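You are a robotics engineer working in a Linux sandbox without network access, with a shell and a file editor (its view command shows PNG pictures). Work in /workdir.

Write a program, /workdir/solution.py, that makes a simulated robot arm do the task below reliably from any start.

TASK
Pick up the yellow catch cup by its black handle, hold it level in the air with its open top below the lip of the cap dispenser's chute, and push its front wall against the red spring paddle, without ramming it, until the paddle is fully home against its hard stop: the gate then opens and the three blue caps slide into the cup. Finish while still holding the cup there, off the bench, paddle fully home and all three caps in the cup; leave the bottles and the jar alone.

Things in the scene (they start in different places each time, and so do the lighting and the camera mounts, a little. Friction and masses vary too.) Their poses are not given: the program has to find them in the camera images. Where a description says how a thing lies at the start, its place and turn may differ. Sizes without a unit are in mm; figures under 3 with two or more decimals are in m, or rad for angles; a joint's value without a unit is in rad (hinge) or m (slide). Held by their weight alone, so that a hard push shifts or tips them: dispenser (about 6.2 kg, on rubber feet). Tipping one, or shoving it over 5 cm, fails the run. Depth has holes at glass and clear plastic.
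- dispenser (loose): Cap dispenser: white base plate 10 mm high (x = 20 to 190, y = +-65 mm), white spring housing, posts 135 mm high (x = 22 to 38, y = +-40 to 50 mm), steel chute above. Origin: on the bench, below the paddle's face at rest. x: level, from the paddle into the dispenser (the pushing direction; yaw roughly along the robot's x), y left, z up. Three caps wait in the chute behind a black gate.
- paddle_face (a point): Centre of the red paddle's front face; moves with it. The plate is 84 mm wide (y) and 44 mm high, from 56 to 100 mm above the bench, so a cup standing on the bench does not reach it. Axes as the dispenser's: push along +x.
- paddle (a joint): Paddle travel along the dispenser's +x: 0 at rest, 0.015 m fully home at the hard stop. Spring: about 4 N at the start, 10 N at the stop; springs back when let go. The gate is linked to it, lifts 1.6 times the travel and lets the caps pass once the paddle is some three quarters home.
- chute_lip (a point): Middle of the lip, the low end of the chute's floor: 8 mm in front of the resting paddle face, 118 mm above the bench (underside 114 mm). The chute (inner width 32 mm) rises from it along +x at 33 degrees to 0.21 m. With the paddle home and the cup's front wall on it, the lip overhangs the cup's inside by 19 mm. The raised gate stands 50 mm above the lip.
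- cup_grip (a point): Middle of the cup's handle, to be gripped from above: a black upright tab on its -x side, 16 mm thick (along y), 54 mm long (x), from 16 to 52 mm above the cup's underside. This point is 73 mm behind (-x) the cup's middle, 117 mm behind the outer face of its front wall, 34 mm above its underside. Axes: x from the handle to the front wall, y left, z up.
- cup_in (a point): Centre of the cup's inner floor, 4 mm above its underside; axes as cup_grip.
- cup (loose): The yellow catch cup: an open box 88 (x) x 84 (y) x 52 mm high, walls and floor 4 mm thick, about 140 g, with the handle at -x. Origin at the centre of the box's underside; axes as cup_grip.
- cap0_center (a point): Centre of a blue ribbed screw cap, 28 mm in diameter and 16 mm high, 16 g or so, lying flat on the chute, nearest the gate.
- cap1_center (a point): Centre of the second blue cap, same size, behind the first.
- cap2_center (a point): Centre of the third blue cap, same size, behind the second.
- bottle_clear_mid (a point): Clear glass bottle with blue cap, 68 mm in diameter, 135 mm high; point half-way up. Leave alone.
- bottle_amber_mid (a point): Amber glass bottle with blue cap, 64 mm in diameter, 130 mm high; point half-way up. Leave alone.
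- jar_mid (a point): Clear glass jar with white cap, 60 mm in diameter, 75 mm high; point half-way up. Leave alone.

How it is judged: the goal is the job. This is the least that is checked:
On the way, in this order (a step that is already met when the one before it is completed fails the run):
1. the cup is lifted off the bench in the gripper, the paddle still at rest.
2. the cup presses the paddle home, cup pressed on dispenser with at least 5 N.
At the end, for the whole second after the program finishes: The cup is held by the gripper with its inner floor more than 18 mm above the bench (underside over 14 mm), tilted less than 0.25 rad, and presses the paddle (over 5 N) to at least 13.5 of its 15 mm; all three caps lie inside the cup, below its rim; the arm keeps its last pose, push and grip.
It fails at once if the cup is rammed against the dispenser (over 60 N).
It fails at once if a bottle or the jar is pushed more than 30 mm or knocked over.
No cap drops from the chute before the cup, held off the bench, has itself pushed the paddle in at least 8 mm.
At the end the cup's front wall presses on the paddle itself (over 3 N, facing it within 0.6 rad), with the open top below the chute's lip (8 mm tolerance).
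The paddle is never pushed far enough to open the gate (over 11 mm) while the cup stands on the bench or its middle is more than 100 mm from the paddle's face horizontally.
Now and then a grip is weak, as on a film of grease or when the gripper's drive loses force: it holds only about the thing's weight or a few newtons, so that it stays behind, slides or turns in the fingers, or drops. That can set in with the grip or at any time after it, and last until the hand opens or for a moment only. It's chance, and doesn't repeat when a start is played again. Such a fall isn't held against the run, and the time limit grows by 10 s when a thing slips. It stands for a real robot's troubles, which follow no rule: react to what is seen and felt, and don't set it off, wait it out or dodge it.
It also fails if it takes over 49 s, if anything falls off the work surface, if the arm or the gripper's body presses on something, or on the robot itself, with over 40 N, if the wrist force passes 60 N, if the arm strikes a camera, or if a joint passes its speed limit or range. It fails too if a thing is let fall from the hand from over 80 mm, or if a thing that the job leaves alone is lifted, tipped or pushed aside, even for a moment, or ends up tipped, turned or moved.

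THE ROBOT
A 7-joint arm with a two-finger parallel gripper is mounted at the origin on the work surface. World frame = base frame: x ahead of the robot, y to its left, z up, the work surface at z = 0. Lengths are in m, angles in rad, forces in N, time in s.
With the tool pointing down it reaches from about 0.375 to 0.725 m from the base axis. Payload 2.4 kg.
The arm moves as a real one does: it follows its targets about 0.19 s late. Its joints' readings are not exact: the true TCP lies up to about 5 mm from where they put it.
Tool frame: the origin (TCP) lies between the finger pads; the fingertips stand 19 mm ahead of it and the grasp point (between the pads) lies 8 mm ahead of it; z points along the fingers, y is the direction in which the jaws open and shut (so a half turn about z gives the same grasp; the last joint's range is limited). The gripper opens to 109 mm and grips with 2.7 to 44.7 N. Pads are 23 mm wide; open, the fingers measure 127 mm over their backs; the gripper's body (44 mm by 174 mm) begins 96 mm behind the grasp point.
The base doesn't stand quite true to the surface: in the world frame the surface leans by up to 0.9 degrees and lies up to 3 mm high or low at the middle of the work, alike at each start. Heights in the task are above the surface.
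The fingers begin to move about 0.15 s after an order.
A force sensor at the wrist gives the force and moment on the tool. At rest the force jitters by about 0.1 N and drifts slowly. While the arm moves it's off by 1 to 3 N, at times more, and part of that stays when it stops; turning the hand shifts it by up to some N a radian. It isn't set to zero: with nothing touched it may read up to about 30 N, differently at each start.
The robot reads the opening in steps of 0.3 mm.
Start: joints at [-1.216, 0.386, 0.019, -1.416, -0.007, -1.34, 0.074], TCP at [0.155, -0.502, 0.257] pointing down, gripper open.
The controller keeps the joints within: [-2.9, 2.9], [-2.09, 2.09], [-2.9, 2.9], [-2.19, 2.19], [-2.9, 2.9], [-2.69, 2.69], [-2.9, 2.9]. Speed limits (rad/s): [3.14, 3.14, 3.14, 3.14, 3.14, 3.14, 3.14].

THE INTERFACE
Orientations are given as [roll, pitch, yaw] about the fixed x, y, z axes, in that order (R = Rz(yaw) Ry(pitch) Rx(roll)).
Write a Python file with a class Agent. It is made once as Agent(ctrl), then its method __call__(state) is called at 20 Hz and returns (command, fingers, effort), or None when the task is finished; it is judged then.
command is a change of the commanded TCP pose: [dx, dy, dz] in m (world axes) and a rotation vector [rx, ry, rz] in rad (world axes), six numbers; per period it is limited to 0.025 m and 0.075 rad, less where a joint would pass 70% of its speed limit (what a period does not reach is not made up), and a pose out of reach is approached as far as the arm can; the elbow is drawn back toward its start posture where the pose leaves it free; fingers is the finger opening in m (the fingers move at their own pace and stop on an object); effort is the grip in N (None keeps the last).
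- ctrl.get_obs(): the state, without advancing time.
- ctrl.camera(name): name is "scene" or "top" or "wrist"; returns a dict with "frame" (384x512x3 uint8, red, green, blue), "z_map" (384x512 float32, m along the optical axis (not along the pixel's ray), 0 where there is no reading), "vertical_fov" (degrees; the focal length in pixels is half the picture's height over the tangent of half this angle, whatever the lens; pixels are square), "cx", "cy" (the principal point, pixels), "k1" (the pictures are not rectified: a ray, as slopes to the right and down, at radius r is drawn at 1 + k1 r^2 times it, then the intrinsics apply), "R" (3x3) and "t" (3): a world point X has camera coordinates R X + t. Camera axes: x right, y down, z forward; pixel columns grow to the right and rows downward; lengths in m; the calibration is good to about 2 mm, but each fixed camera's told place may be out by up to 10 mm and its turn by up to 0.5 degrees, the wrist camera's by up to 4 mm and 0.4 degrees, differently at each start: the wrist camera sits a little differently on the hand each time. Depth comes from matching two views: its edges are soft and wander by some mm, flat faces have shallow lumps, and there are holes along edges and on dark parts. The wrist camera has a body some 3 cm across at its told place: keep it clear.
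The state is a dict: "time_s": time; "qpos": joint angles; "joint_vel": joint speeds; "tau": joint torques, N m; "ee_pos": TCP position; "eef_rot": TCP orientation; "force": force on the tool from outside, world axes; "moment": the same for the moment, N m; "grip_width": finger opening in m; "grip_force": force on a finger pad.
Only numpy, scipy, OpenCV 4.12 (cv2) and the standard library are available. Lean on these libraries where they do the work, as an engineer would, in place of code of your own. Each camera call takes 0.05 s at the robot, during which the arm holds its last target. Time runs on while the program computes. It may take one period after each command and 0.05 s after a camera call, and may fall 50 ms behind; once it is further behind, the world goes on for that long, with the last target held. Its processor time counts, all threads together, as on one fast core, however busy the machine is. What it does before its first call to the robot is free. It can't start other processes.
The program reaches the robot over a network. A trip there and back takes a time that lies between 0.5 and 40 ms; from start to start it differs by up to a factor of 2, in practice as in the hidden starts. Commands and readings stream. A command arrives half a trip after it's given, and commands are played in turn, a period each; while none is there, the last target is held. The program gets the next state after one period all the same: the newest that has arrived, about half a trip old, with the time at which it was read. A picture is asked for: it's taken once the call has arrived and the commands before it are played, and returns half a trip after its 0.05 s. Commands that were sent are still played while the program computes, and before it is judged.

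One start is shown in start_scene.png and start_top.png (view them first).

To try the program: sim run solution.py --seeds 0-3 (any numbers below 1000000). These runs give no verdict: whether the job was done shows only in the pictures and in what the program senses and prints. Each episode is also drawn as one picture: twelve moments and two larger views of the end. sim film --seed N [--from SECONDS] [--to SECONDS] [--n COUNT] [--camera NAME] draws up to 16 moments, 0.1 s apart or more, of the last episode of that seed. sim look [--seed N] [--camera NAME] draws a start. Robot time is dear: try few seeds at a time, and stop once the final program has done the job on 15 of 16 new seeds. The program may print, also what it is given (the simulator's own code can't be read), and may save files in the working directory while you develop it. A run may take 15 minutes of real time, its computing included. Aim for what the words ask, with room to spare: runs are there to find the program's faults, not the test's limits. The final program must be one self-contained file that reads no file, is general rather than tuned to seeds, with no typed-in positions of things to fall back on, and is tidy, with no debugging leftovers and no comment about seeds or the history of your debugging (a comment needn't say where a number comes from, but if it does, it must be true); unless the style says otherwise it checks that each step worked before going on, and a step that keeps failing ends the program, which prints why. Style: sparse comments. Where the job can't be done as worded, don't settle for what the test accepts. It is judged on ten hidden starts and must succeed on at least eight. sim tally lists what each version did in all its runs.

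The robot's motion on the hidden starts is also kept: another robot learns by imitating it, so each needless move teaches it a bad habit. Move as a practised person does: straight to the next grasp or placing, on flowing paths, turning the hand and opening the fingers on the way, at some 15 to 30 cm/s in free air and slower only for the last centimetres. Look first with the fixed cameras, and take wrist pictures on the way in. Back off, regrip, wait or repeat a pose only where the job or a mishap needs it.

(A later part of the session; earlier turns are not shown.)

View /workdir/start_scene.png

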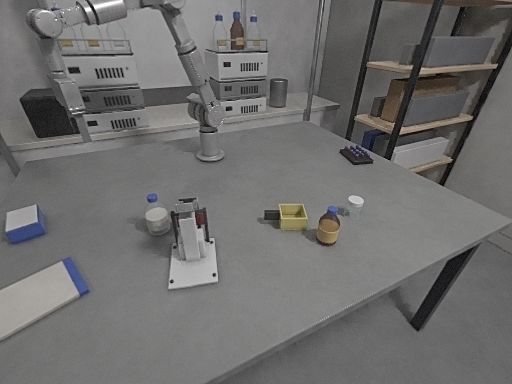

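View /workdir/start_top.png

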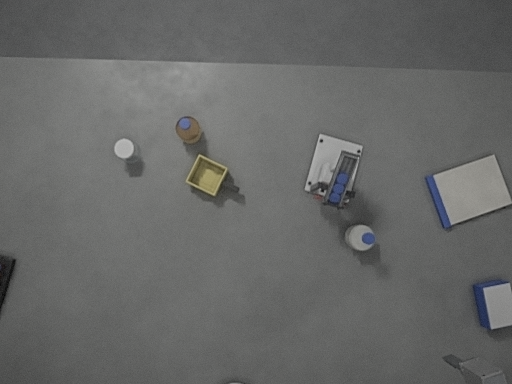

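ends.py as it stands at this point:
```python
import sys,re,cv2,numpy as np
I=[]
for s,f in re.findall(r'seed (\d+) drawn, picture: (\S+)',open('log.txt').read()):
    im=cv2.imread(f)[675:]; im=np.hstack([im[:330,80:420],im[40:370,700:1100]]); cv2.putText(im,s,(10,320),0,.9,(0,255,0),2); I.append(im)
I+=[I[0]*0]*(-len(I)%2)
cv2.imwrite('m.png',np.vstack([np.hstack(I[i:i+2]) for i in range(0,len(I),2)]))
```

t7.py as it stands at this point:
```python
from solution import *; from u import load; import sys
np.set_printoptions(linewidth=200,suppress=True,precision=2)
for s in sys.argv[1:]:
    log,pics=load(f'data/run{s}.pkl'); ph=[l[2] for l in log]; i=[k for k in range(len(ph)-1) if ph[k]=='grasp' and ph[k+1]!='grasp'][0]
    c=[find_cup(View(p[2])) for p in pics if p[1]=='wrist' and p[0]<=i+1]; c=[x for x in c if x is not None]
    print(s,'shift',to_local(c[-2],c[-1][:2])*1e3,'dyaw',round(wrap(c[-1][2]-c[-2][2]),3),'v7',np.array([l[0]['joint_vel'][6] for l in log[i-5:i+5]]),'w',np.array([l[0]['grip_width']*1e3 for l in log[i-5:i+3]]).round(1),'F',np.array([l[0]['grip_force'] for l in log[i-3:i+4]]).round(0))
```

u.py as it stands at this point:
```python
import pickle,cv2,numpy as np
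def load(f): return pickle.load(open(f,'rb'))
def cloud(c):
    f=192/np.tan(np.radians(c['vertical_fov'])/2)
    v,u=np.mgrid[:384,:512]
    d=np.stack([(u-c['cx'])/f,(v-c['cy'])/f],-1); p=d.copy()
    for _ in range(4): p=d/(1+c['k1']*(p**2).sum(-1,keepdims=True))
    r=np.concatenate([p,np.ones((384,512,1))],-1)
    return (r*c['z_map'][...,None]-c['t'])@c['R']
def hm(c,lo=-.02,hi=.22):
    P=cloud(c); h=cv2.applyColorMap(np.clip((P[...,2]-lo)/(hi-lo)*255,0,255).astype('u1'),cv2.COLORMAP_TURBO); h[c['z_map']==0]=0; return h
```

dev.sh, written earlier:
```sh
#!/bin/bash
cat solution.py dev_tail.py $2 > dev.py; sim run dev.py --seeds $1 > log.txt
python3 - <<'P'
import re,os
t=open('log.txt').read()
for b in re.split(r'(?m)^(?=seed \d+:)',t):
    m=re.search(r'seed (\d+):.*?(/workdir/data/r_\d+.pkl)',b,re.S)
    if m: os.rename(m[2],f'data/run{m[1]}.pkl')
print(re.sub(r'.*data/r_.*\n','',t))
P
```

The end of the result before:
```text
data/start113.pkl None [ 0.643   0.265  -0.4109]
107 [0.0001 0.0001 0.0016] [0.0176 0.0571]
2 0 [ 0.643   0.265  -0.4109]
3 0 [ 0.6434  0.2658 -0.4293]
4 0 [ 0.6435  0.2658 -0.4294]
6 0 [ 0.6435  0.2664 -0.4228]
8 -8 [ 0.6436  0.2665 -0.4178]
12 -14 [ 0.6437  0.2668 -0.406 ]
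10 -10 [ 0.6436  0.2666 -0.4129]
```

```bash
cd /workdir; sim run solution.py --seeds 113,200-206 | tee log.txt | grep -v -e drawn -e printed; python3 ends.py
```

View /workdir/m.png

```text
seed 113: ran (12.09 s)
  peaks (forces smoothed over 0.04 s; joint_speed as a share of its limit): {'wrist_N': 18.06, 'joint_speed': 0.21}
    10.7 s: paddle home at 16 N, chute empty, caps seen in the cup
seed 200: ran (11.84 s)
  peaks (forces smoothed over 0.04 s; joint_speed as a share of its limit): {'wrist_N': 18.27, 'joint_speed': 0.23}
    10.5 s: paddle home at 17 N, chute empty, caps seen in the cup
seed 201: ran (12.3 s)
  peaks (forces smoothed over 0.04 s; joint_speed as a share of its limit): {'wrist_N': 20.12, 'joint_speed': 0.24}
    10.9 s: paddle home at 18 N, chute empty, caps seen in the cup
seed 202: ran (19.96 s)
  peaks (forces smoothed over 0.04 s; joint_speed as a share of its limit): {'wrist_N': 19.8, 'joint_speed': 0.28}
    7.1 s: the cup slipped: its front by 8 mm, turning 0.07 rad
    10.2 s: the cup slipped: its front by 10 mm, turning 0.07 rad
    18.6 s: paddle home at 19 N, chute empty, caps seen in the cup
seed 203: ran (14.64 s)
  peaks (forces smoothed over 0.04 s; joint_speed as a share of its limit): {'wrist_N': 20.02, 'joint_speed': 0.24}
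    13.3 s: paddle home at 20 N, chute empty, caps seen in the cup
seed 204: ran (11.78 s)
  peaks (forces smoothed over 0.04 s; joint_speed as a share of its limit): {'wrist_N': 17.63, 'joint_speed': 0.41}
    10.4 s: paddle home at 17 N, chute empty, caps seen in the cup
seed 205: ran (13.45 s)
  peaks (forces smoothed over 0.04 s; joint_speed as a share of its limit): {'wrist_N': 17.45, 'joint_speed': 0.21}
    5.5 s: the cup slipped: its front by 9 mm, turning 0.07 rad
    12.1 s: paddle home at 17 N, chute empty, caps seen in the cup
seed 206: ran (11.9 s)
  peaks (forces smoothed over 0.04 s; joint_speed as a share of its limit): {'wrist_N': 17.39, 'joint_speed': 0.39}
    10.6 s: paddle home at 17 N, chute empty, caps seen in the cup
8 run
```

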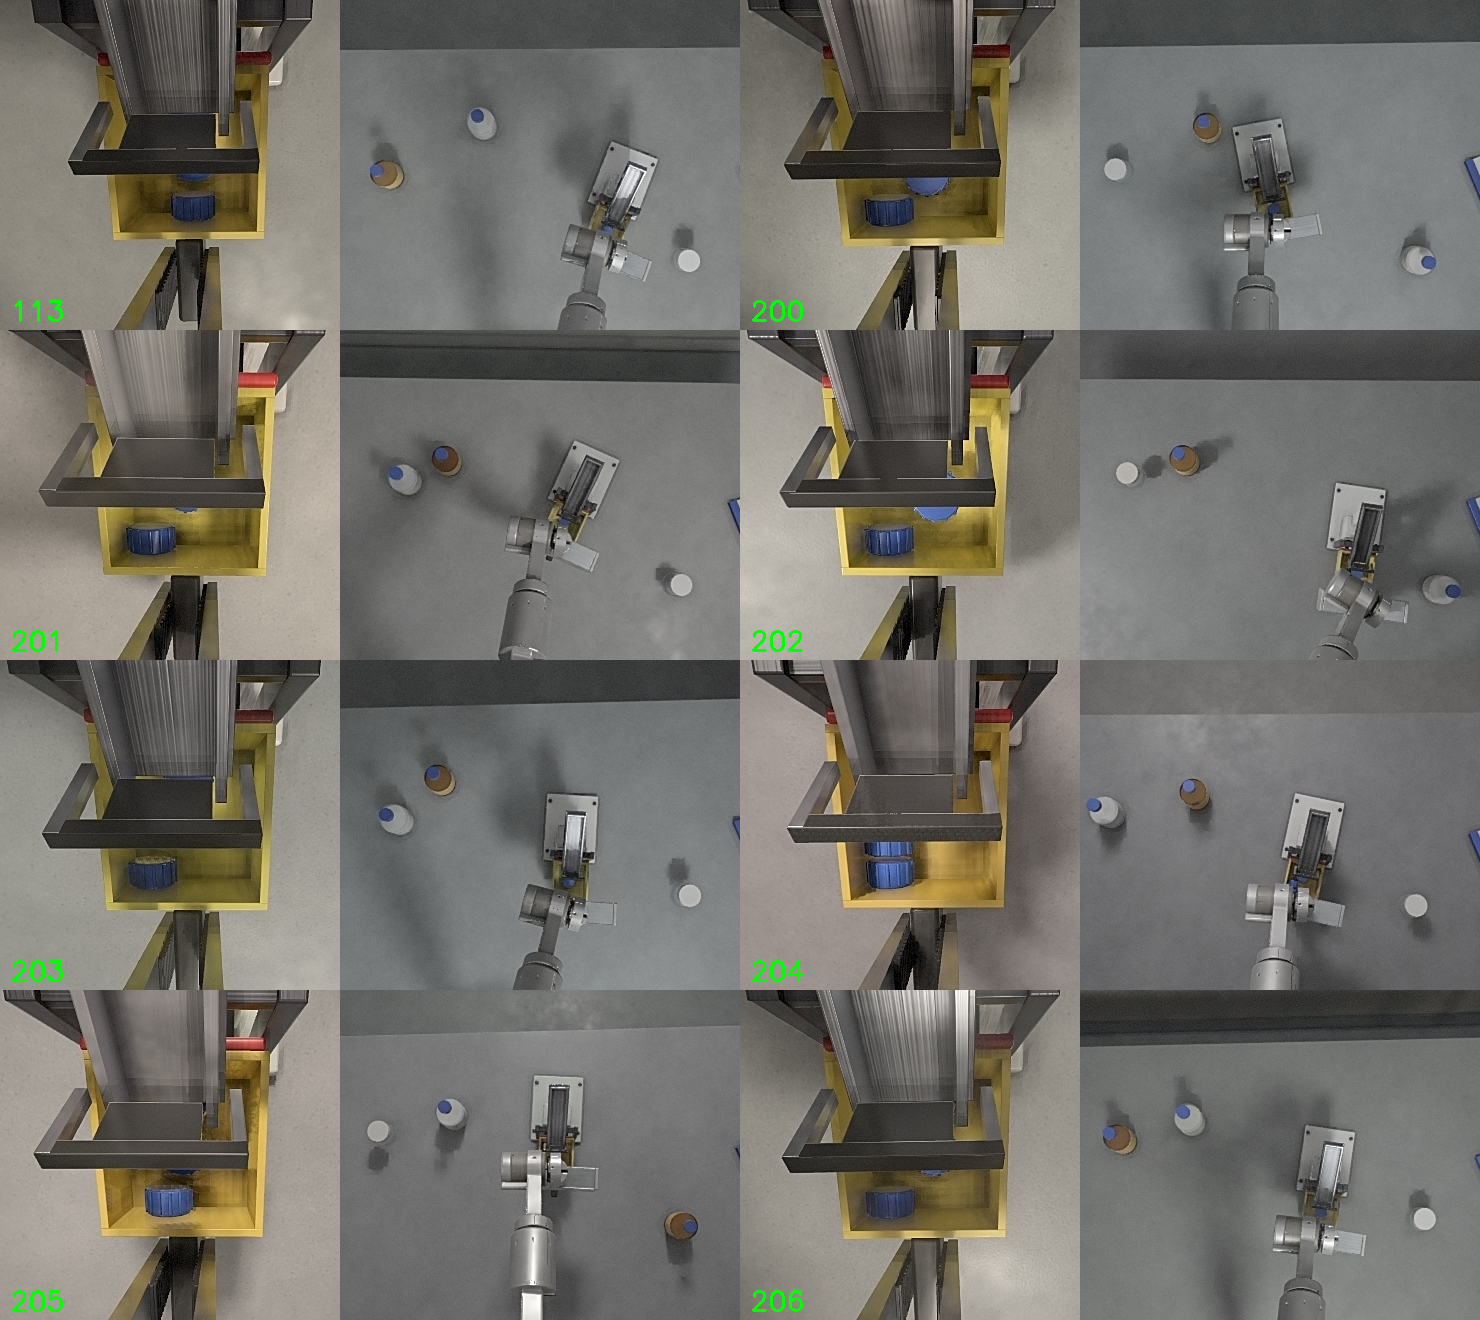

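```bash
cd /workdir; a=$(sim film --seed 202 --from 5.0 --to 10.25 --n 16 --camera wrist); b=$(sim film --seed 205 --from 4.4 --to 5.9 --n 16 --camera wrist); echo $a; echo $b; cp $(echo $a | grep -o '/workdir\S*png') m.png; cp $(echo $b | grep -o '/workdir\S*png') m2.png
```

View /workdir/m.png

View /workdir/m2.png

```text
picture: /workdir/pics/part_0_202.png
picture: /workdir/pics/part_1_205.png
```

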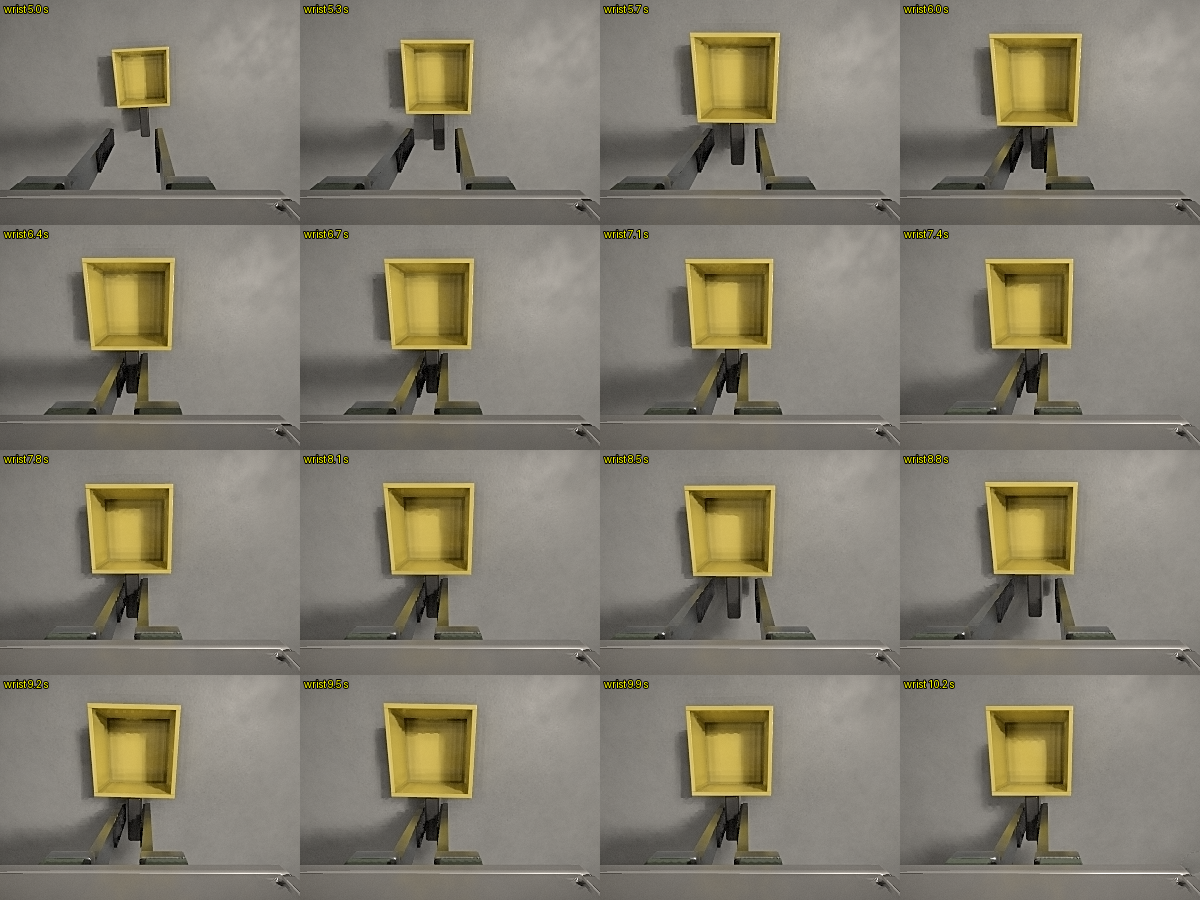

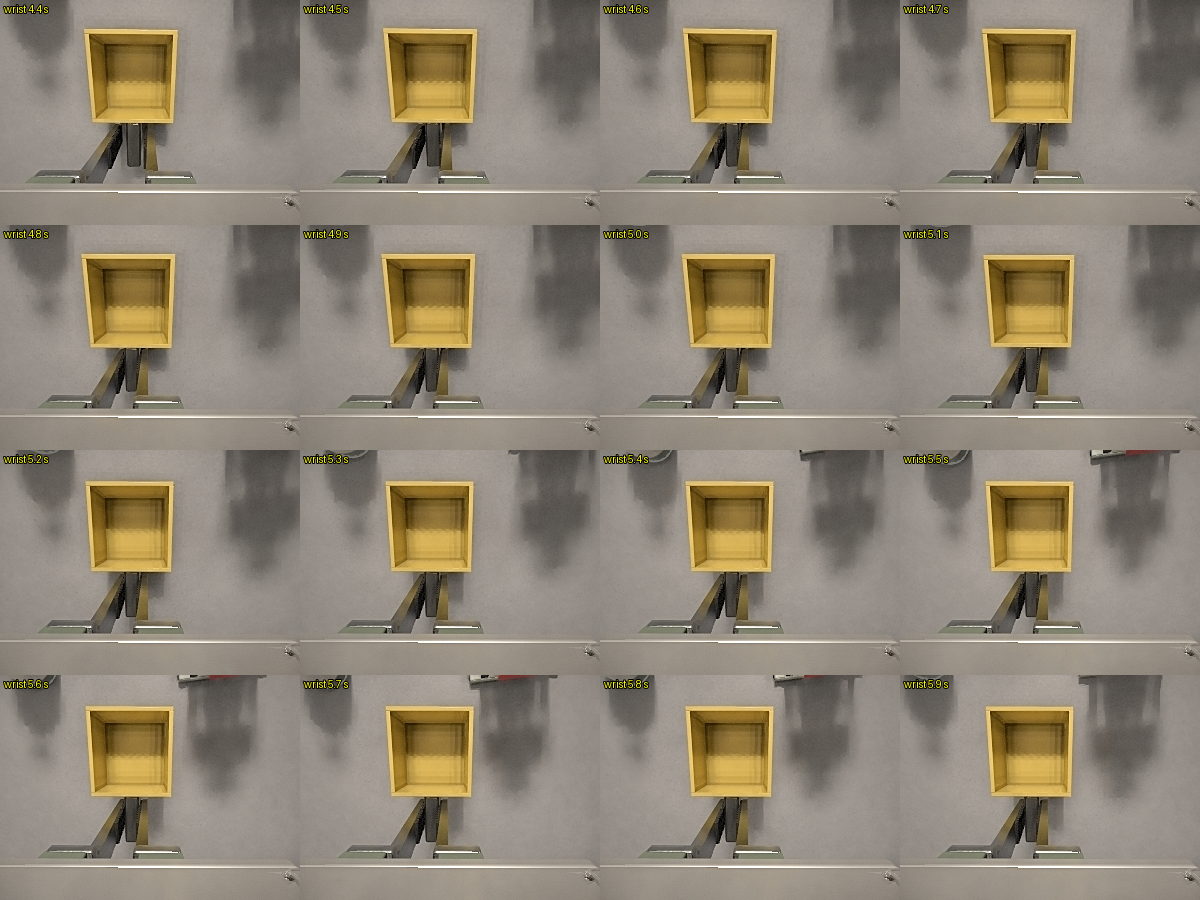

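```bash
cd /workdir; ./dev.sh 202,205 | grep -v drawn; python3 t7.py 202 205
```

```text
seed 202: ran (14.54 s)
  peaks (forces smoothed over 0.04 s; joint_speed as a share of its limit): {'wrist_N': 20.41, 'joint_speed': 0.22}
  printed:
    paddle [-0.002   0.0062]
    13.2 s: paddle home at 20 N, chute empty, caps seen in the cup
    moves [(0.0, -0.5, 0.01), (-0.1, 0.1, -0.0), (-0.1, -0.8, 0.01), (-0.2, -0.9, -0.01), (-0.8, -1.2, -0.02), (-0.5, -0.5, -0.01), (-0.4, -0.8, 0.0), (-0.7, -0.2, -0.0), (-0.9, 0.9, -0.02), (-1.0, 0.9, -0.02)]
    hold [-0.0676 -0.0028  0.0429  0.0099] travel 0.01487402115877006
seed 205: ran (16.41 s)
  peaks (forces smoothed over 0.04 s; joint_speed as a share of its limit): {'wrist_N': 17.55, 'joint_speed': 0.16}
  printed:
    5.5 s: the cup slipped: its front by 8 mm, turning 0.06 rad
    8.5 s: the cup slipped: its front by 9 mm, turning 0.07 rad
    paddle [0.0005 0.0017]
    15.1 s: paddle home at 17 N, chute empty, caps seen in the cup
    moves [(1.0, -8.2, 0.06), (0.6, -9.1, 0.07), (0.0, -0.2, -0.0), (-0.1, -0.2, -0.0), (0.2, -0.0, 0.0), (-0.2, -0.1, -0.0), (-0.2, -0.9, 0.01), (-0.1, -0.9, 0.01), (-0.1, -0.6, 0.01), (-0.2, -0.7, 0.01)]
    hold [-0.0701 -0.0027  0.0436  0.0038] travel 0.01489575332596022
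2 run

202 shift [-1.41  2.05] dyaw -0.009 v7 [-0.06 -0.07 -0.07 -0.05  0.04 -0.05 -0.07 -0.05 -0.05 -0.06] w [24.5 21.7 19.4 17.1 16.6 16.1 15.8 15.8] F [ 0.  0.  6. 17. 44. 44. 44.]
205 shift [-0.14 -0.38] dyaw -0.01 v7 [-0.05 -0.05 -0.05 -0.01 -0.03 -0.02 -0.06  0.01  0.   -0.01] w [24.5 21.7 19.4 17.1 16.1 16.1 15.8 15.8] F [ 0.  0.  6. 17. 44. 22. 20.]
```

```bash
cd /workdir; python3 - <<'E'
from u import *
np.set_printoptions(linewidth=220,suppress=True,precision=2)
for s in (205,202,10):
    log,pics=load(f'data/run{s}.pkl'); ph=[l[2] for l in log]
    for i in [k for k in range(len(ph)-1) if ph[k]=='grasp' and ph[k+1]!='grasp']:
        L=log[i-5:i+16]; f0=log[i-8][0]['force']; m0=log[i-8][0]['moment']; print(s)
        print(' cmdw',np.array([l[3][1]*1e3 for l in L]));print(' eff ',np.array([l[3][2] for l in L]));print(' w   ',np.array([l[0]['grip_width']*1e3 for l in L]));print(' F   ',np.array([l[0]['grip_force'] for l in L]).round())
        print(' fz  ',np.array([(l[0]['force']-f0)[2] for l in L]).round(1));print(' z   ',np.array([(l[0]['ee_pos']-L[0][0]['ee_pos'])[2]*1e3 for l in L]).round(1));print(' |m| ',np.array([np.linalg.norm(l[0]['moment']-m0) for l in L]))
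E
```

```text
205
 cmdw [14. 12. 10.  8.  0.  0.  0.  0.  0.  0.  0.  0.  0.  0.  0.  0.  0.  0.  0.  0.  0.]
 eff  [ 6.   6.   6.   6.  17.6 44.  44.  44.  44.  44.  44.  44.  44.  44.  44.  44.  44.  44.  44.  44.  44. ]
 w    [24.48 21.68 19.38 17.09 16.07 16.07 15.81 15.81 15.81 15.81 15.81 15.81 15.81 15.81 15.81 15.81 15.81 15.81 15.81 15.81 15.81]
 F    [ 0.  0.  0.  0.  6. 17. 44. 22. 20. 20. 20. 20. 20. 44. 44. 44. 44. 44. 44. 44. 44.]
 fz   [-0.2 -0.5 -0.4 -0.4 -0.2  0.  -0.4 -0.1 -1.1 -1.  -1.3 -1.7 -2.4 -3.3 -1.5 -1.4 -2.7 -0.9 -2.7 -1.2 -0.9]
 z    [ 0.  -0.   0.1  0.1  0.2  0.4  0.4  0.4  0.5  0.8  1.2  2.1  4.8  9.2 14.9 21.6 28.7 35.3 41.  45.8 50.8]
 |m|  [0.01 0.02 0.01 0.04 0.04 0.08 0.08 0.06 0.05 0.04 0.01 0.02 0.05 0.15 0.09 0.17 0.11 0.11 0.13 0.09 0.03]
205
 cmdw [14. 12. 10.  8.  0.  0.  0.  0.  0.  0.  0.  0.  0.  0.  0.  0.  0.  0.  0.  0.  0.]
 eff  [ 6.   6.   6.   6.  17.6 44.  44.  44.  44.  44.  44.  44.  44.  44.  44.  44.  44.  44.  44.  44.  44. ]
 w    [24.48 21.68 19.38 17.09 16.07 16.07 15.81 15.81 15.81 15.81 15.81 15.81 15.81 15.81 15.81 15.81 15.81 15.81 15.81 15.81 15.81]
 F    [ 0.  0.  0.  0.  6. 18. 44. 34. 32. 32. 32. 32. 32. 32. 44. 44. 44. 44. 44. 44. 44.]
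 fz   [ 0.   0.1 -0.1 -0.  -0.1  0.4  0.7  0.5 -0.1 -0.8 -1.  -1.4 -1.5 -0.8 -2.2 -3.6 -1.  -0.5  0.2 -0.6 -0.8]
 z    [ 0.   0.   0.   0.   0.   0.1  0.1  0.2  0.2  0.3  0.7  1.6  4.5  9.1 14.9 21.6 28.6 35.2 40.6 45.1 50.4]
 |m|  [0.01 0.01 0.01 0.07 0.03 0.05 0.06 0.03 0.04 0.01 0.01 0.08 0.05 0.06 0.05 0.13 0.1  0.09 0.11 0.11 0.02]
205
 cmdw [14. 12. 10.  8.  0.  0.  0.  0.  0.  0.  0.  0.  0.  0.  0.  0.  0.  0.  0.  0.  0.]
 eff  [ 6.   6.   6.   6.  17.6 44.  44.  44.  44.  44.  44.  44.  44.  44.  44.  44.  44.  44.  44.  44.  44. ]
 w    [24.48 21.68 19.38 17.09 16.07 16.07 15.81 15.81 15.81 15.81 15.81 15.81 15.81 15.81 15.81 15.81 15.81 15.81 15.81 15.81 15.81]
 F    [ 0.  0.  0.  0.  6. 18. 44. 44. 44. 44. 44. 44. 44. 44. 44. 44. 44. 44. 44. 44. 44.]
 fz   [-0.2 -0.4 -0.3 -0.3 -0.4  1.3  2.   1.6  1.2  1.  -1.4 -2.5 -2.  -2.5 -2.  -1.3 -1.6 -1.8 -1.4 -1.6 -2.6]
 z    [ 0.  -0.  -0.  -0.1 -0.1 -0.1 -0.  -0.   0.  -0.   0.1  1.   3.7  8.1 14.  20.7 27.5 33.9 39.4 43.7 49.4]
 |m|  [0.01 0.02 0.02 0.03 0.07 0.08 0.1  0.1  0.09 0.07 0.12 0.08 0.3  0.08 0.07 0.09 0.09 0.09 0.1  0.09 0.04]
202
 cmdw [14. 12. 10.  8.  0.  0.  0.  0.  0.  0.  0.  0.  0.  0.  0.  0.  0.  0.  0.  0.  0.]
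 eff  [ 6.   6.   6.   6.  17.6 44.  44.  44.  44.  44.  44.  44.  44.  44.  44.  44.  44.  44.  44.  44.  44. ]
 w    [24.48 21.68 19.38 17.09 16.57 16.07 15.81 15.81 15.81 15.81 15.81 15.81 15.81 15.81 15.81 15.81 15.81 15.81 15.81 15.81 15.81]
 F    [ 0.  0.  0.  0.  6. 17. 44. 44. 44. 44. 44. 44. 44. 44. 44. 44. 44. 44. 44. 44. 44.]
 fz   [-0.8 -0.1 -0.1 -0.2 -0.9 -1.7 -0.3 -0.4 -1.2 -1.7 -2.1 -1.7 -2.2 -2.1 -1.5 -0.8  0.4 -2.3 -1.7 -1.4 -0.6]
 z    [ 0.   0.   0.1  0.2  0.2  0.3  0.3  0.3  0.4  0.6  0.9  2.2  5.   9.2 14.4 20.1 25.7 31.1 36.1 40.3 45.9]
 |m|  [0.03 0.04 0.03 0.02 0.06 0.08 0.13 0.11 0.04 0.09 0.07 0.06 0.08 0.09 0.1  0.09 0.11 0.05 0.13 0.13 0.1 ]
10
 cmdw [14. 12. 10.  8.  0.  0.  0.  0.  0.  0.  0.  0.  0.  0.  0.  0.  0.  0.  0.  0.  0.]
 eff  [ 6.   6.   6.   6.  17.6 44.  44.  44.  44.  44.  44.  44.  44.  44.  44.  44.  44.  44.  44.  44.  44. ]
 w    [24.48 21.68 19.38 17.09 16.07 15.81 15.81 15.81 15.81 15.81 15.81 15.81 15.81 15.81 15.81 15.81 15.81 15.81 15.81 15.81 15.81]
 F    [ 0.  0.  0.  0.  6. 18. 44. 44. 44. 44. 44. 44. 44. 44. 44. 44. 44. 44. 44. 44. 44.]
 fz   [-0.4 -0.  -0.1  0.3 -0.5  0.1 -0.6 -0.4 -1.2 -2.  -1.9 -2.  -2.6 -2.6 -2.9 -2.2 -3.6 -2.7 -1.8  0.8 -2.3]
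 z    [ 0.   0.1  0.2  0.3  0.3  0.3  0.3  0.3  0.5  0.7  1.1  1.9  4.2  8.4 14.  20.4 27.1 33.5 38.8 42.9 48.4]
 |m|  [0.03 0.03 0.04 0.05 0.09 0.07 0.03 0.02 0.04 0.09 0.08 0.09 0.12 0.03 0.06 0.06 0.07 0.06 0.08 0.1  0.31]
```

```bash
cd /workdir; python3 - <<'E'
from u import *; import glob
np.set_printoptions(linewidth=220,suppress=True,precision=2)
for s,a,b in ((9,14.9,15.8),(11,5.6,6.7)):
    log,_=load(f'data/run{s}.pkl'); print(s,np.array([l[0]['grip_force'] for l in log if a<l[0]['time_s']<b]).round())
n=0
for f in sorted(glob.glob('data/run*.pkl')):
    log,_=load(f); n+=sum(a[2]=='grasp' and b[2]!='grasp' for a,b in zip(log,log[1:]))
    d=[(round(l[0]['time_s'],2),round(l[0]['grip_force'])) for l,p in zip(log[2:],log) if 'carry' in l[2] and 'carry' in p[2] and l[0]['grip_force']<40]
    if d: print(f,d[:10])
print(n,'grasps')
E
```

```text
9 [44. 44. 44. 44. 44. 44. 44. 44. 44. 44. 33. 16. 44. 44. 44. 44.]
11 [44. 44. 44. 44. 44. 44. 44. 44. 44. 44. 44. 44. 44. 33. 44. 44. 44. 44. 44. 44. 44.]
data/run11.pkl [(6.27, 33)]
data/run13.pkl [(6.56, 0), (6.61, 0), (6.66, 0)]
data/run205.pkl [(4.91, 20), (4.96, 20), (5.01, 20), (5.06, 20), (5.11, 20), (7.92, 32), (7.97, 32), (8.02, 32), (8.07, 32), (8.12, 32)]
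data/run6.pkl [(6.12, 15), (6.52, 0), (6.57, 0), (6.62, 0)]
36 grasps
```

```bash
cd /workdir; cat > e2_tail.py <<'E'

np.set_printoptions(linewidth=220,suppress=True,precision=1)
class Agent(Agent):
    def run(self):
        self.target = np.r_[self.state["ee_pos"], self.state["eef_rot"][2]]; self.recent = deque([self.target], maxlen=9)
        self.survey(); yield from self.reach(); g=self.target.copy()
        for dz in (0,0,0,0,-.004,-.004,-.004,.004,.004):
            yield from self.move_straight(g+dz*UP,.1)
            yield from self.grasp(); F=[]
            for _ in range(14): yield self.command(self.target); F.append(self.state['grip_force'])
            print(dz,np.round(F),self.hold.offset*1e3)
            self.fingers=.03; yield from self.wait(.3)
E
cat solution.py e2_tail.py > e2.py; sim run e2.py --seeds 205
```

```text
seed 205: ran (22.08 s)
  peaks (forces smoothed over 0.04 s; joint_speed as a share of its limit): {'wrist_N': 4.48, 'joint_speed': 0.16}
  printed:
    0 [44. 44. 44. 44. 44. 44. 44. 44. 44. 44. 44. 44. 44. 44.] [-70.3  -3.   43.1  11. ]
    0 [44. 44. 44. 44. 44. 44. 44. 44. 44. 44. 44. 44. 44. 44.] [-70.1  -2.8  43.3   5.3]
    0 [44. 44. 44. 44. 44. 44. 44. 44. 44. 44. 44. 44. 44. 44.] [-70.1  -2.8  43.3   4.6]
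    0 [44. 44. 44. 44. 44. 44. 44. 44. 44. 44. 44. 44. 44. 44.] [-70.2  -2.9  43.2   4.1]
    -0.004 [44. 44. 44. 44. 44. 44. 44. 44. 44. 44. 44. 44. 44. 44.] [-70.   -2.7  39.3   2.4]
    -0.004 [44. 44. 44. 44. 44. 44. 44. 44. 44. 44. 44. 44. 44. 44.] [-70.9  -2.8  38.7   0.6]
    -0.004 [44. 44. 44. 44. 44. 44. 44. 44. 44. 44. 44. 44. 44. 44.] [-70.4  -2.8  39.3   3.6]
    0.004 [44. 44. 44. 44. 44. 44. 44. 44. 44. 44. 44. 44. 44. 44.] [-70.6  -2.8  47.2   3.1]
    0.004 [44. 44. 44. 44. 44. 44. 44. 44. 44. 44. 44. 44. 44. 44.] [-70.7  -2.8  47.3   3.2]
seed 205 drawn, picture: /workdir/pics/film_69_205.png
1 run
```

```bash
cd /workdir; cat > e2_tail.py <<'E'

np.set_printoptions(linewidth=220,suppress=True,precision=1)
class Agent(Agent):
    def run(self):
        self.target = np.r_[self.state["ee_pos"], self.state["eef_rot"][2]]; self.recent = deque([self.target], maxlen=9)
        self.survey(); yield from self.reach(); g=self.target.copy()
        for dz in (0,0,0,-.005,-.005,-.005,0,0,-.005,-.005):
            if abs(self.target[2]-g[2]-dz)>1e-4: yield from self.move_straight(g+dz*UP,.1)
            yield from self.grasp(); F=[]
            for p in timed(np.linspace(self.target,self.target+.03*UP,40)): yield self.command(p); F.append(self.state['grip_force'])
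            m=self.hold.fit(self.look('wrist'))-self.hold.rest
            print(dz,np.round(F),'front',round(1e3*m@[0,0,1,-.114,0],1))
            yield from self.move_straight(g+dz*UP,.15); self.effort=LIGHT; yield from self.wait(.15)
            self.fingers=.03; yield from self.wait(.3)
E
cat solution.py e2_tail.py > e2.py; sim run e2.py --seeds 205,202
```

```text
seed 205: ran (30.67 s)
  peaks (forces smoothed over 0.04 s; joint_speed as a share of its limit): {'wrist_N': 2.53, 'joint_speed': 0.16}
  printed:
    0 [44. 44. 44. 44. 44. 44. 44. 44. 44. 44. 44. 44.] front 0.0
    0 [44. 44. 44. 44. 44. 44. 44. 44. 44. 44. 44. 44.] front -0.0
    0 [44. 44. 44. 44. 44. 44. 44. 44. 44. 44. 44. 44.] front -0.4
    -0.005 [44. 44. 44. 44. 44. 44. 44. 44. 44. 44. 44. 44.] front -0.0
    -0.005 [44. 44. 44. 44. 44. 44. 44. 44. 44. 44. 44. 44.] front -0.3
    -0.005 [44. 44. 44. 44. 44. 44. 44. 44. 44. 44. 44. 44.] front 0.1
    0 [44. 44. 44. 44. 44. 44. 44. 44. 44. 44. 44. 44.] front 0.2
    0 [44. 44. 44. 44. 44. 44. 44. 44. 44. 44. 44. 44.] front -0.3
    -0.005 [44. 44. 44. 44. 44. 44. 44. 44. 44. 44. 44. 44.] front -0.1
    -0.005 [44. 44. 44. 44. 44. 44. 44. 44. 44. 44. 44. 44.] front -0.3
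seed 202: ran (32.27 s)
  peaks (forces smoothed over 0.04 s; joint_speed as a share of its limit): {'wrist_N': 5.99, 'joint_speed': 0.21}
  printed:
    0 [44. 44. 44. 44. 44. 44. 44. 44. 44. 44. 44. 44.] front -0.5
    0 [44. 44. 44. 44. 44. 44. 44. 44. 44. 44. 44. 44.] front -0.6
    0 [44. 44. 44. 44. 44. 44. 44. 44. 44. 44. 44. 44.] front -0.7
    -0.005 [44. 44. 44. 44. 44. 44. 44. 44. 44. 44. 44. 44.] front -0.6
    -0.005 [44. 44. 44. 44. 44. 44. 44. 44. 44. 44. 44. 44.] front -0.7
    -0.005 [44. 44. 44. 44. 44. 44. 44. 44. 44. 44. 44. 44.] front -0.7
    0 [40. 39. 39. 39. 39. 39. 44. 44. 44. 44. 44. 44.] front -9.4
    0 [44. 44. 44. 44. 44. 44. 44. 44. 44. 44. 44. 44.] front -0.4
    -0.005 [44. 44. 44. 44. 44. 44. 44. 44. 44. 44. 44. 44.] front -0.7
    -0.005 [44. 44. 44. 44. 44. 44. 44. 44. 44. 44. 44. 44.] front -0.3
seed 202 drawn, picture: /workdir/pics/film_71_202.png
seed 205 drawn, picture: /workdir/pics/film_71_205.png
2 run
```

```bash
cd /workdir; sim run solution.py --seeds 207-215 | tee log.txt | grep -v -e drawn -e printed; python3 ends.py; sim tally | tail -5
```

View /workdir/m.png

```text
seed 207: ran (11.08 s)
  peaks (forces smoothed over 0.04 s; joint_speed as a share of its limit): {'wrist_N': 17.68, 'joint_speed': 0.15}
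    9.7 s: paddle home at 17 N, chute empty, caps seen in the cup
seed 208: ran (12.6 s)
  peaks (forces smoothed over 0.04 s; joint_speed as a share of its limit): {'wrist_N': 18.9, 'joint_speed': 0.19}
    11.2 s: paddle home at 18 N, chute empty, caps seen in the cup
seed 209: ran (14.61 s)
  peaks (forces smoothed over 0.04 s; joint_speed as a share of its limit): {'wrist_N': 18.55, 'joint_speed': 0.17}
    5.6 s: the grip has lost its force
    13.2 s: paddle home at 17 N, chute empty, caps seen in the cup
seed 210: ran (14.64 s)
  peaks (forces smoothed over 0.04 s; joint_speed as a share of its limit): {'wrist_N': 19.47, 'joint_speed': 0.27}
    13.3 s: paddle home at 18 N, chute empty, caps seen in the cup
seed 211: ran (11.95 s)
  peaks (forces smoothed over 0.04 s; joint_speed as a share of its limit): {'wrist_N': 17.2, 'joint_speed': 0.4}
    10.6 s: paddle home at 16 N, chute empty, caps seen in the cup
seed 212: ran (12.29 s)
  peaks (forces smoothed over 0.04 s; joint_speed as a share of its limit): {'wrist_N': 17.85, 'joint_speed': 0.16}
    10.9 s: paddle home at 17 N, chute empty, caps seen in the cup
seed 213: ran (12.9 s)
  peaks (forces smoothed over 0.04 s; joint_speed as a share of its limit): {'wrist_N': 16.98, 'joint_speed': 0.43}
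    11.6 s: paddle home at 17 N, chute empty, caps seen in the cup
seed 214: ran (12.26 s)
  peaks (forces smoothed over 0.04 s; joint_speed as a share of its limit): {'wrist_N': 17.26, 'joint_speed': 0.41}
    10.9 s: paddle home at 17 N, chute empty, caps seen in the cup
seed 215: ran (12.76 s)
  peaks (forces smoothed over 0.04 s; joint_speed as a share of its limit): {'wrist_N': 18.3, 'joint_speed': 0.15}
    11.4 s: paddle home at 17 N, chute empty, caps seen in the cup
9 run
version 17, solution.py: 16 runs, on seeds 100-115; peak wrist force 22 N, highest fall 43 mm, largest shift of a thing to be left alone 0 mm
version 18, solution.py as it stands: 17 runs, on seeds 113,200-215; peak wrist force 20 N, highest fall 43 mm, largest shift of a thing to be left alone 0 mm
version 19, dev.py: 2 runs, on seeds 202,205; peak wrist force 20 N, highest fall 33 mm, largest shift of a thing to be left alone 0 mm
version 20, e2.py: 1 runs, on seeds 205; peak wrist force 4 N, highest fall 0 mm, largest shift of a thing to be left alone 0 mm
version 21, e2.py: 2 runs, on seeds 202,205; peak wrist force 6 N, highest fall 0 mm, largest shift of a thing to be left alone 0 mm
```

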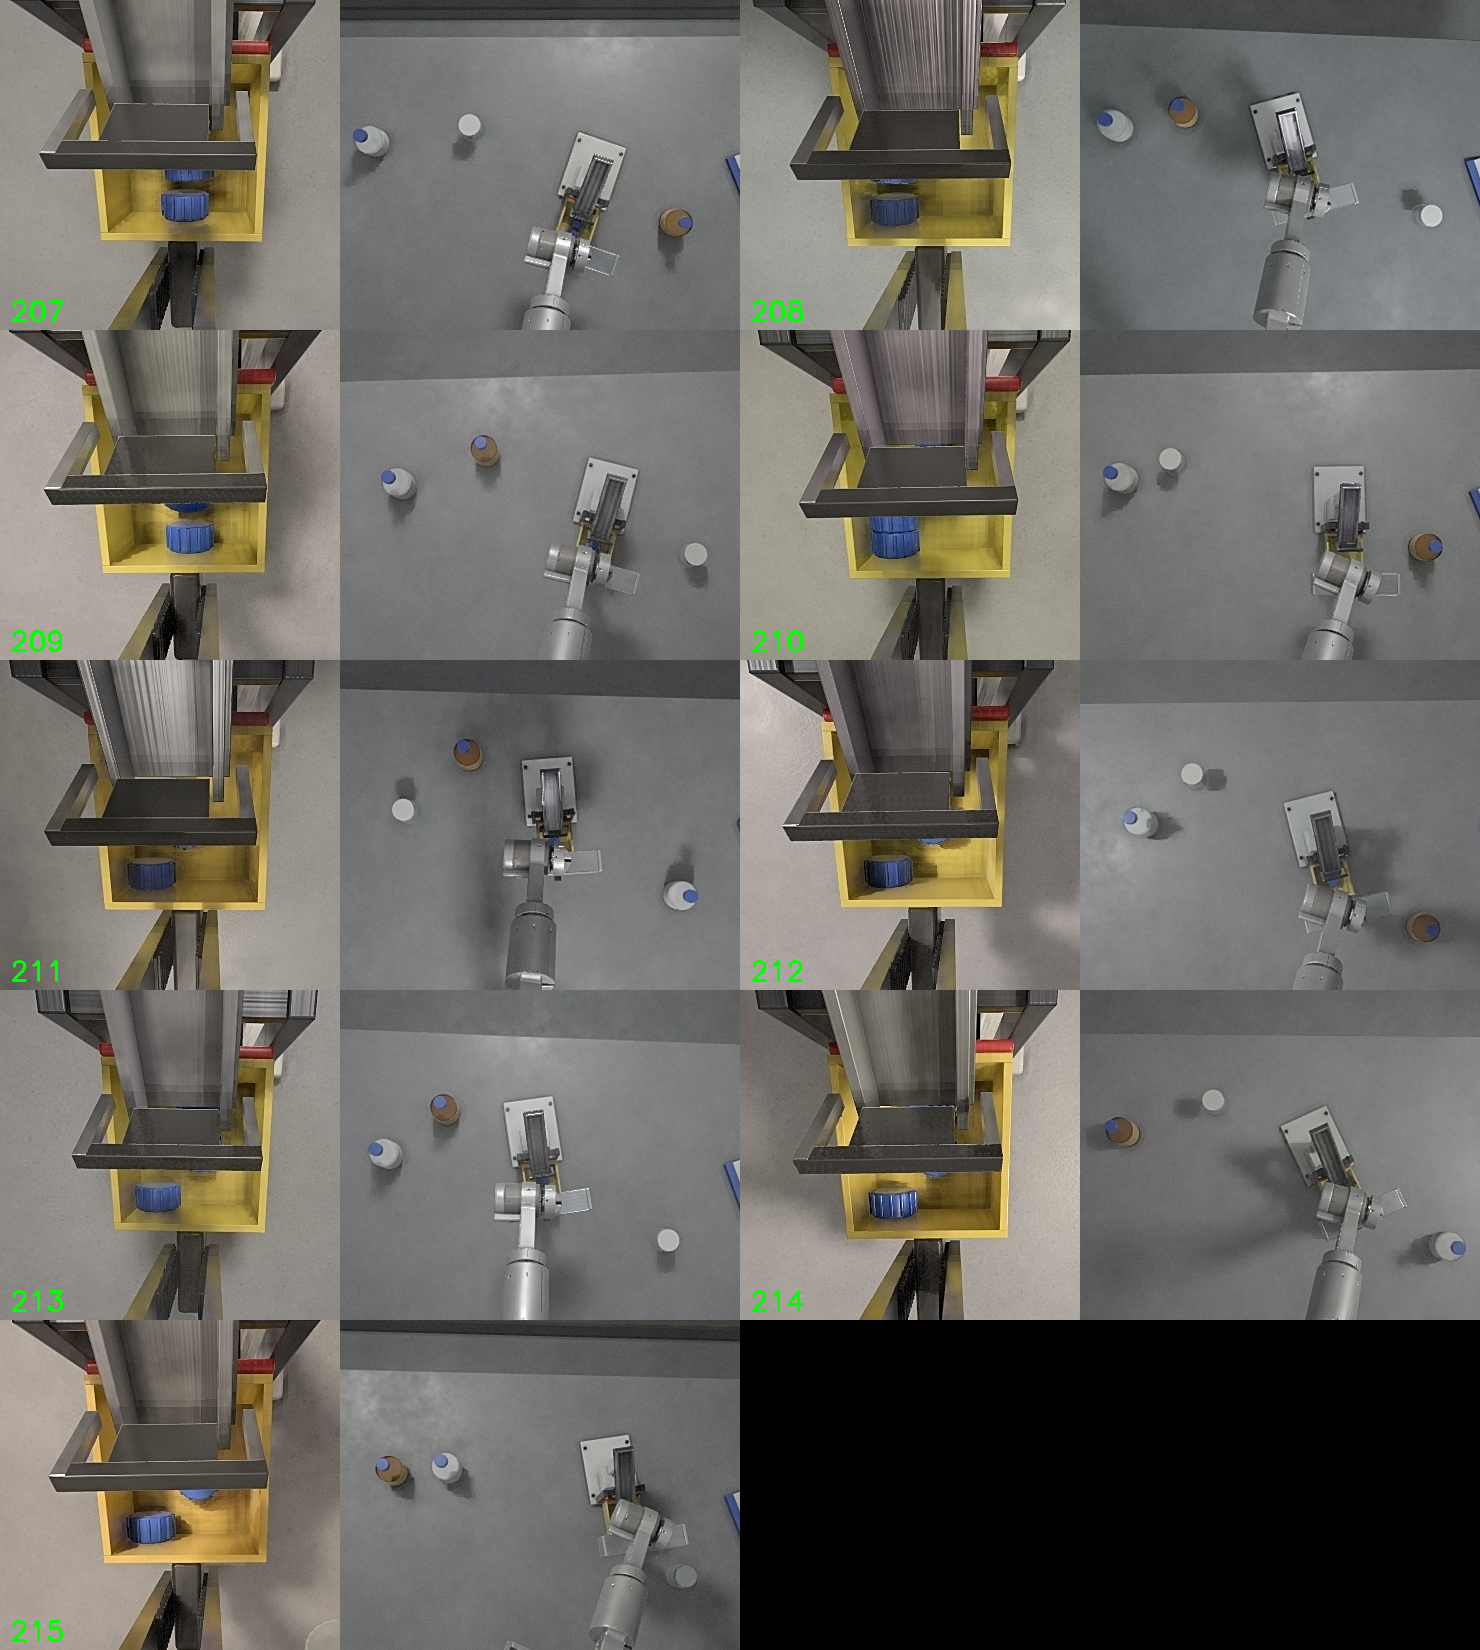

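```bash
cd /workdir; rm -rf data __pycache__ dev* e2* exp* grab.py inj* perc.py t[0-9].py u.py v17.py show.py tr.py st.py ends.py m.png m2.png *.txt; ls; grep -nE "seed|debug|open\(|pickle" solution.py; sim tally | grep "as it stands"
```

```text
pics
solution.py
start_scene.png
start_top.png
version 18, solution.py as it stands: 17 runs, on seeds 113,200-215; peak wrist force 20 N, highest fall 43 mm, largest shift of a thing to be left alone 0 mm
```

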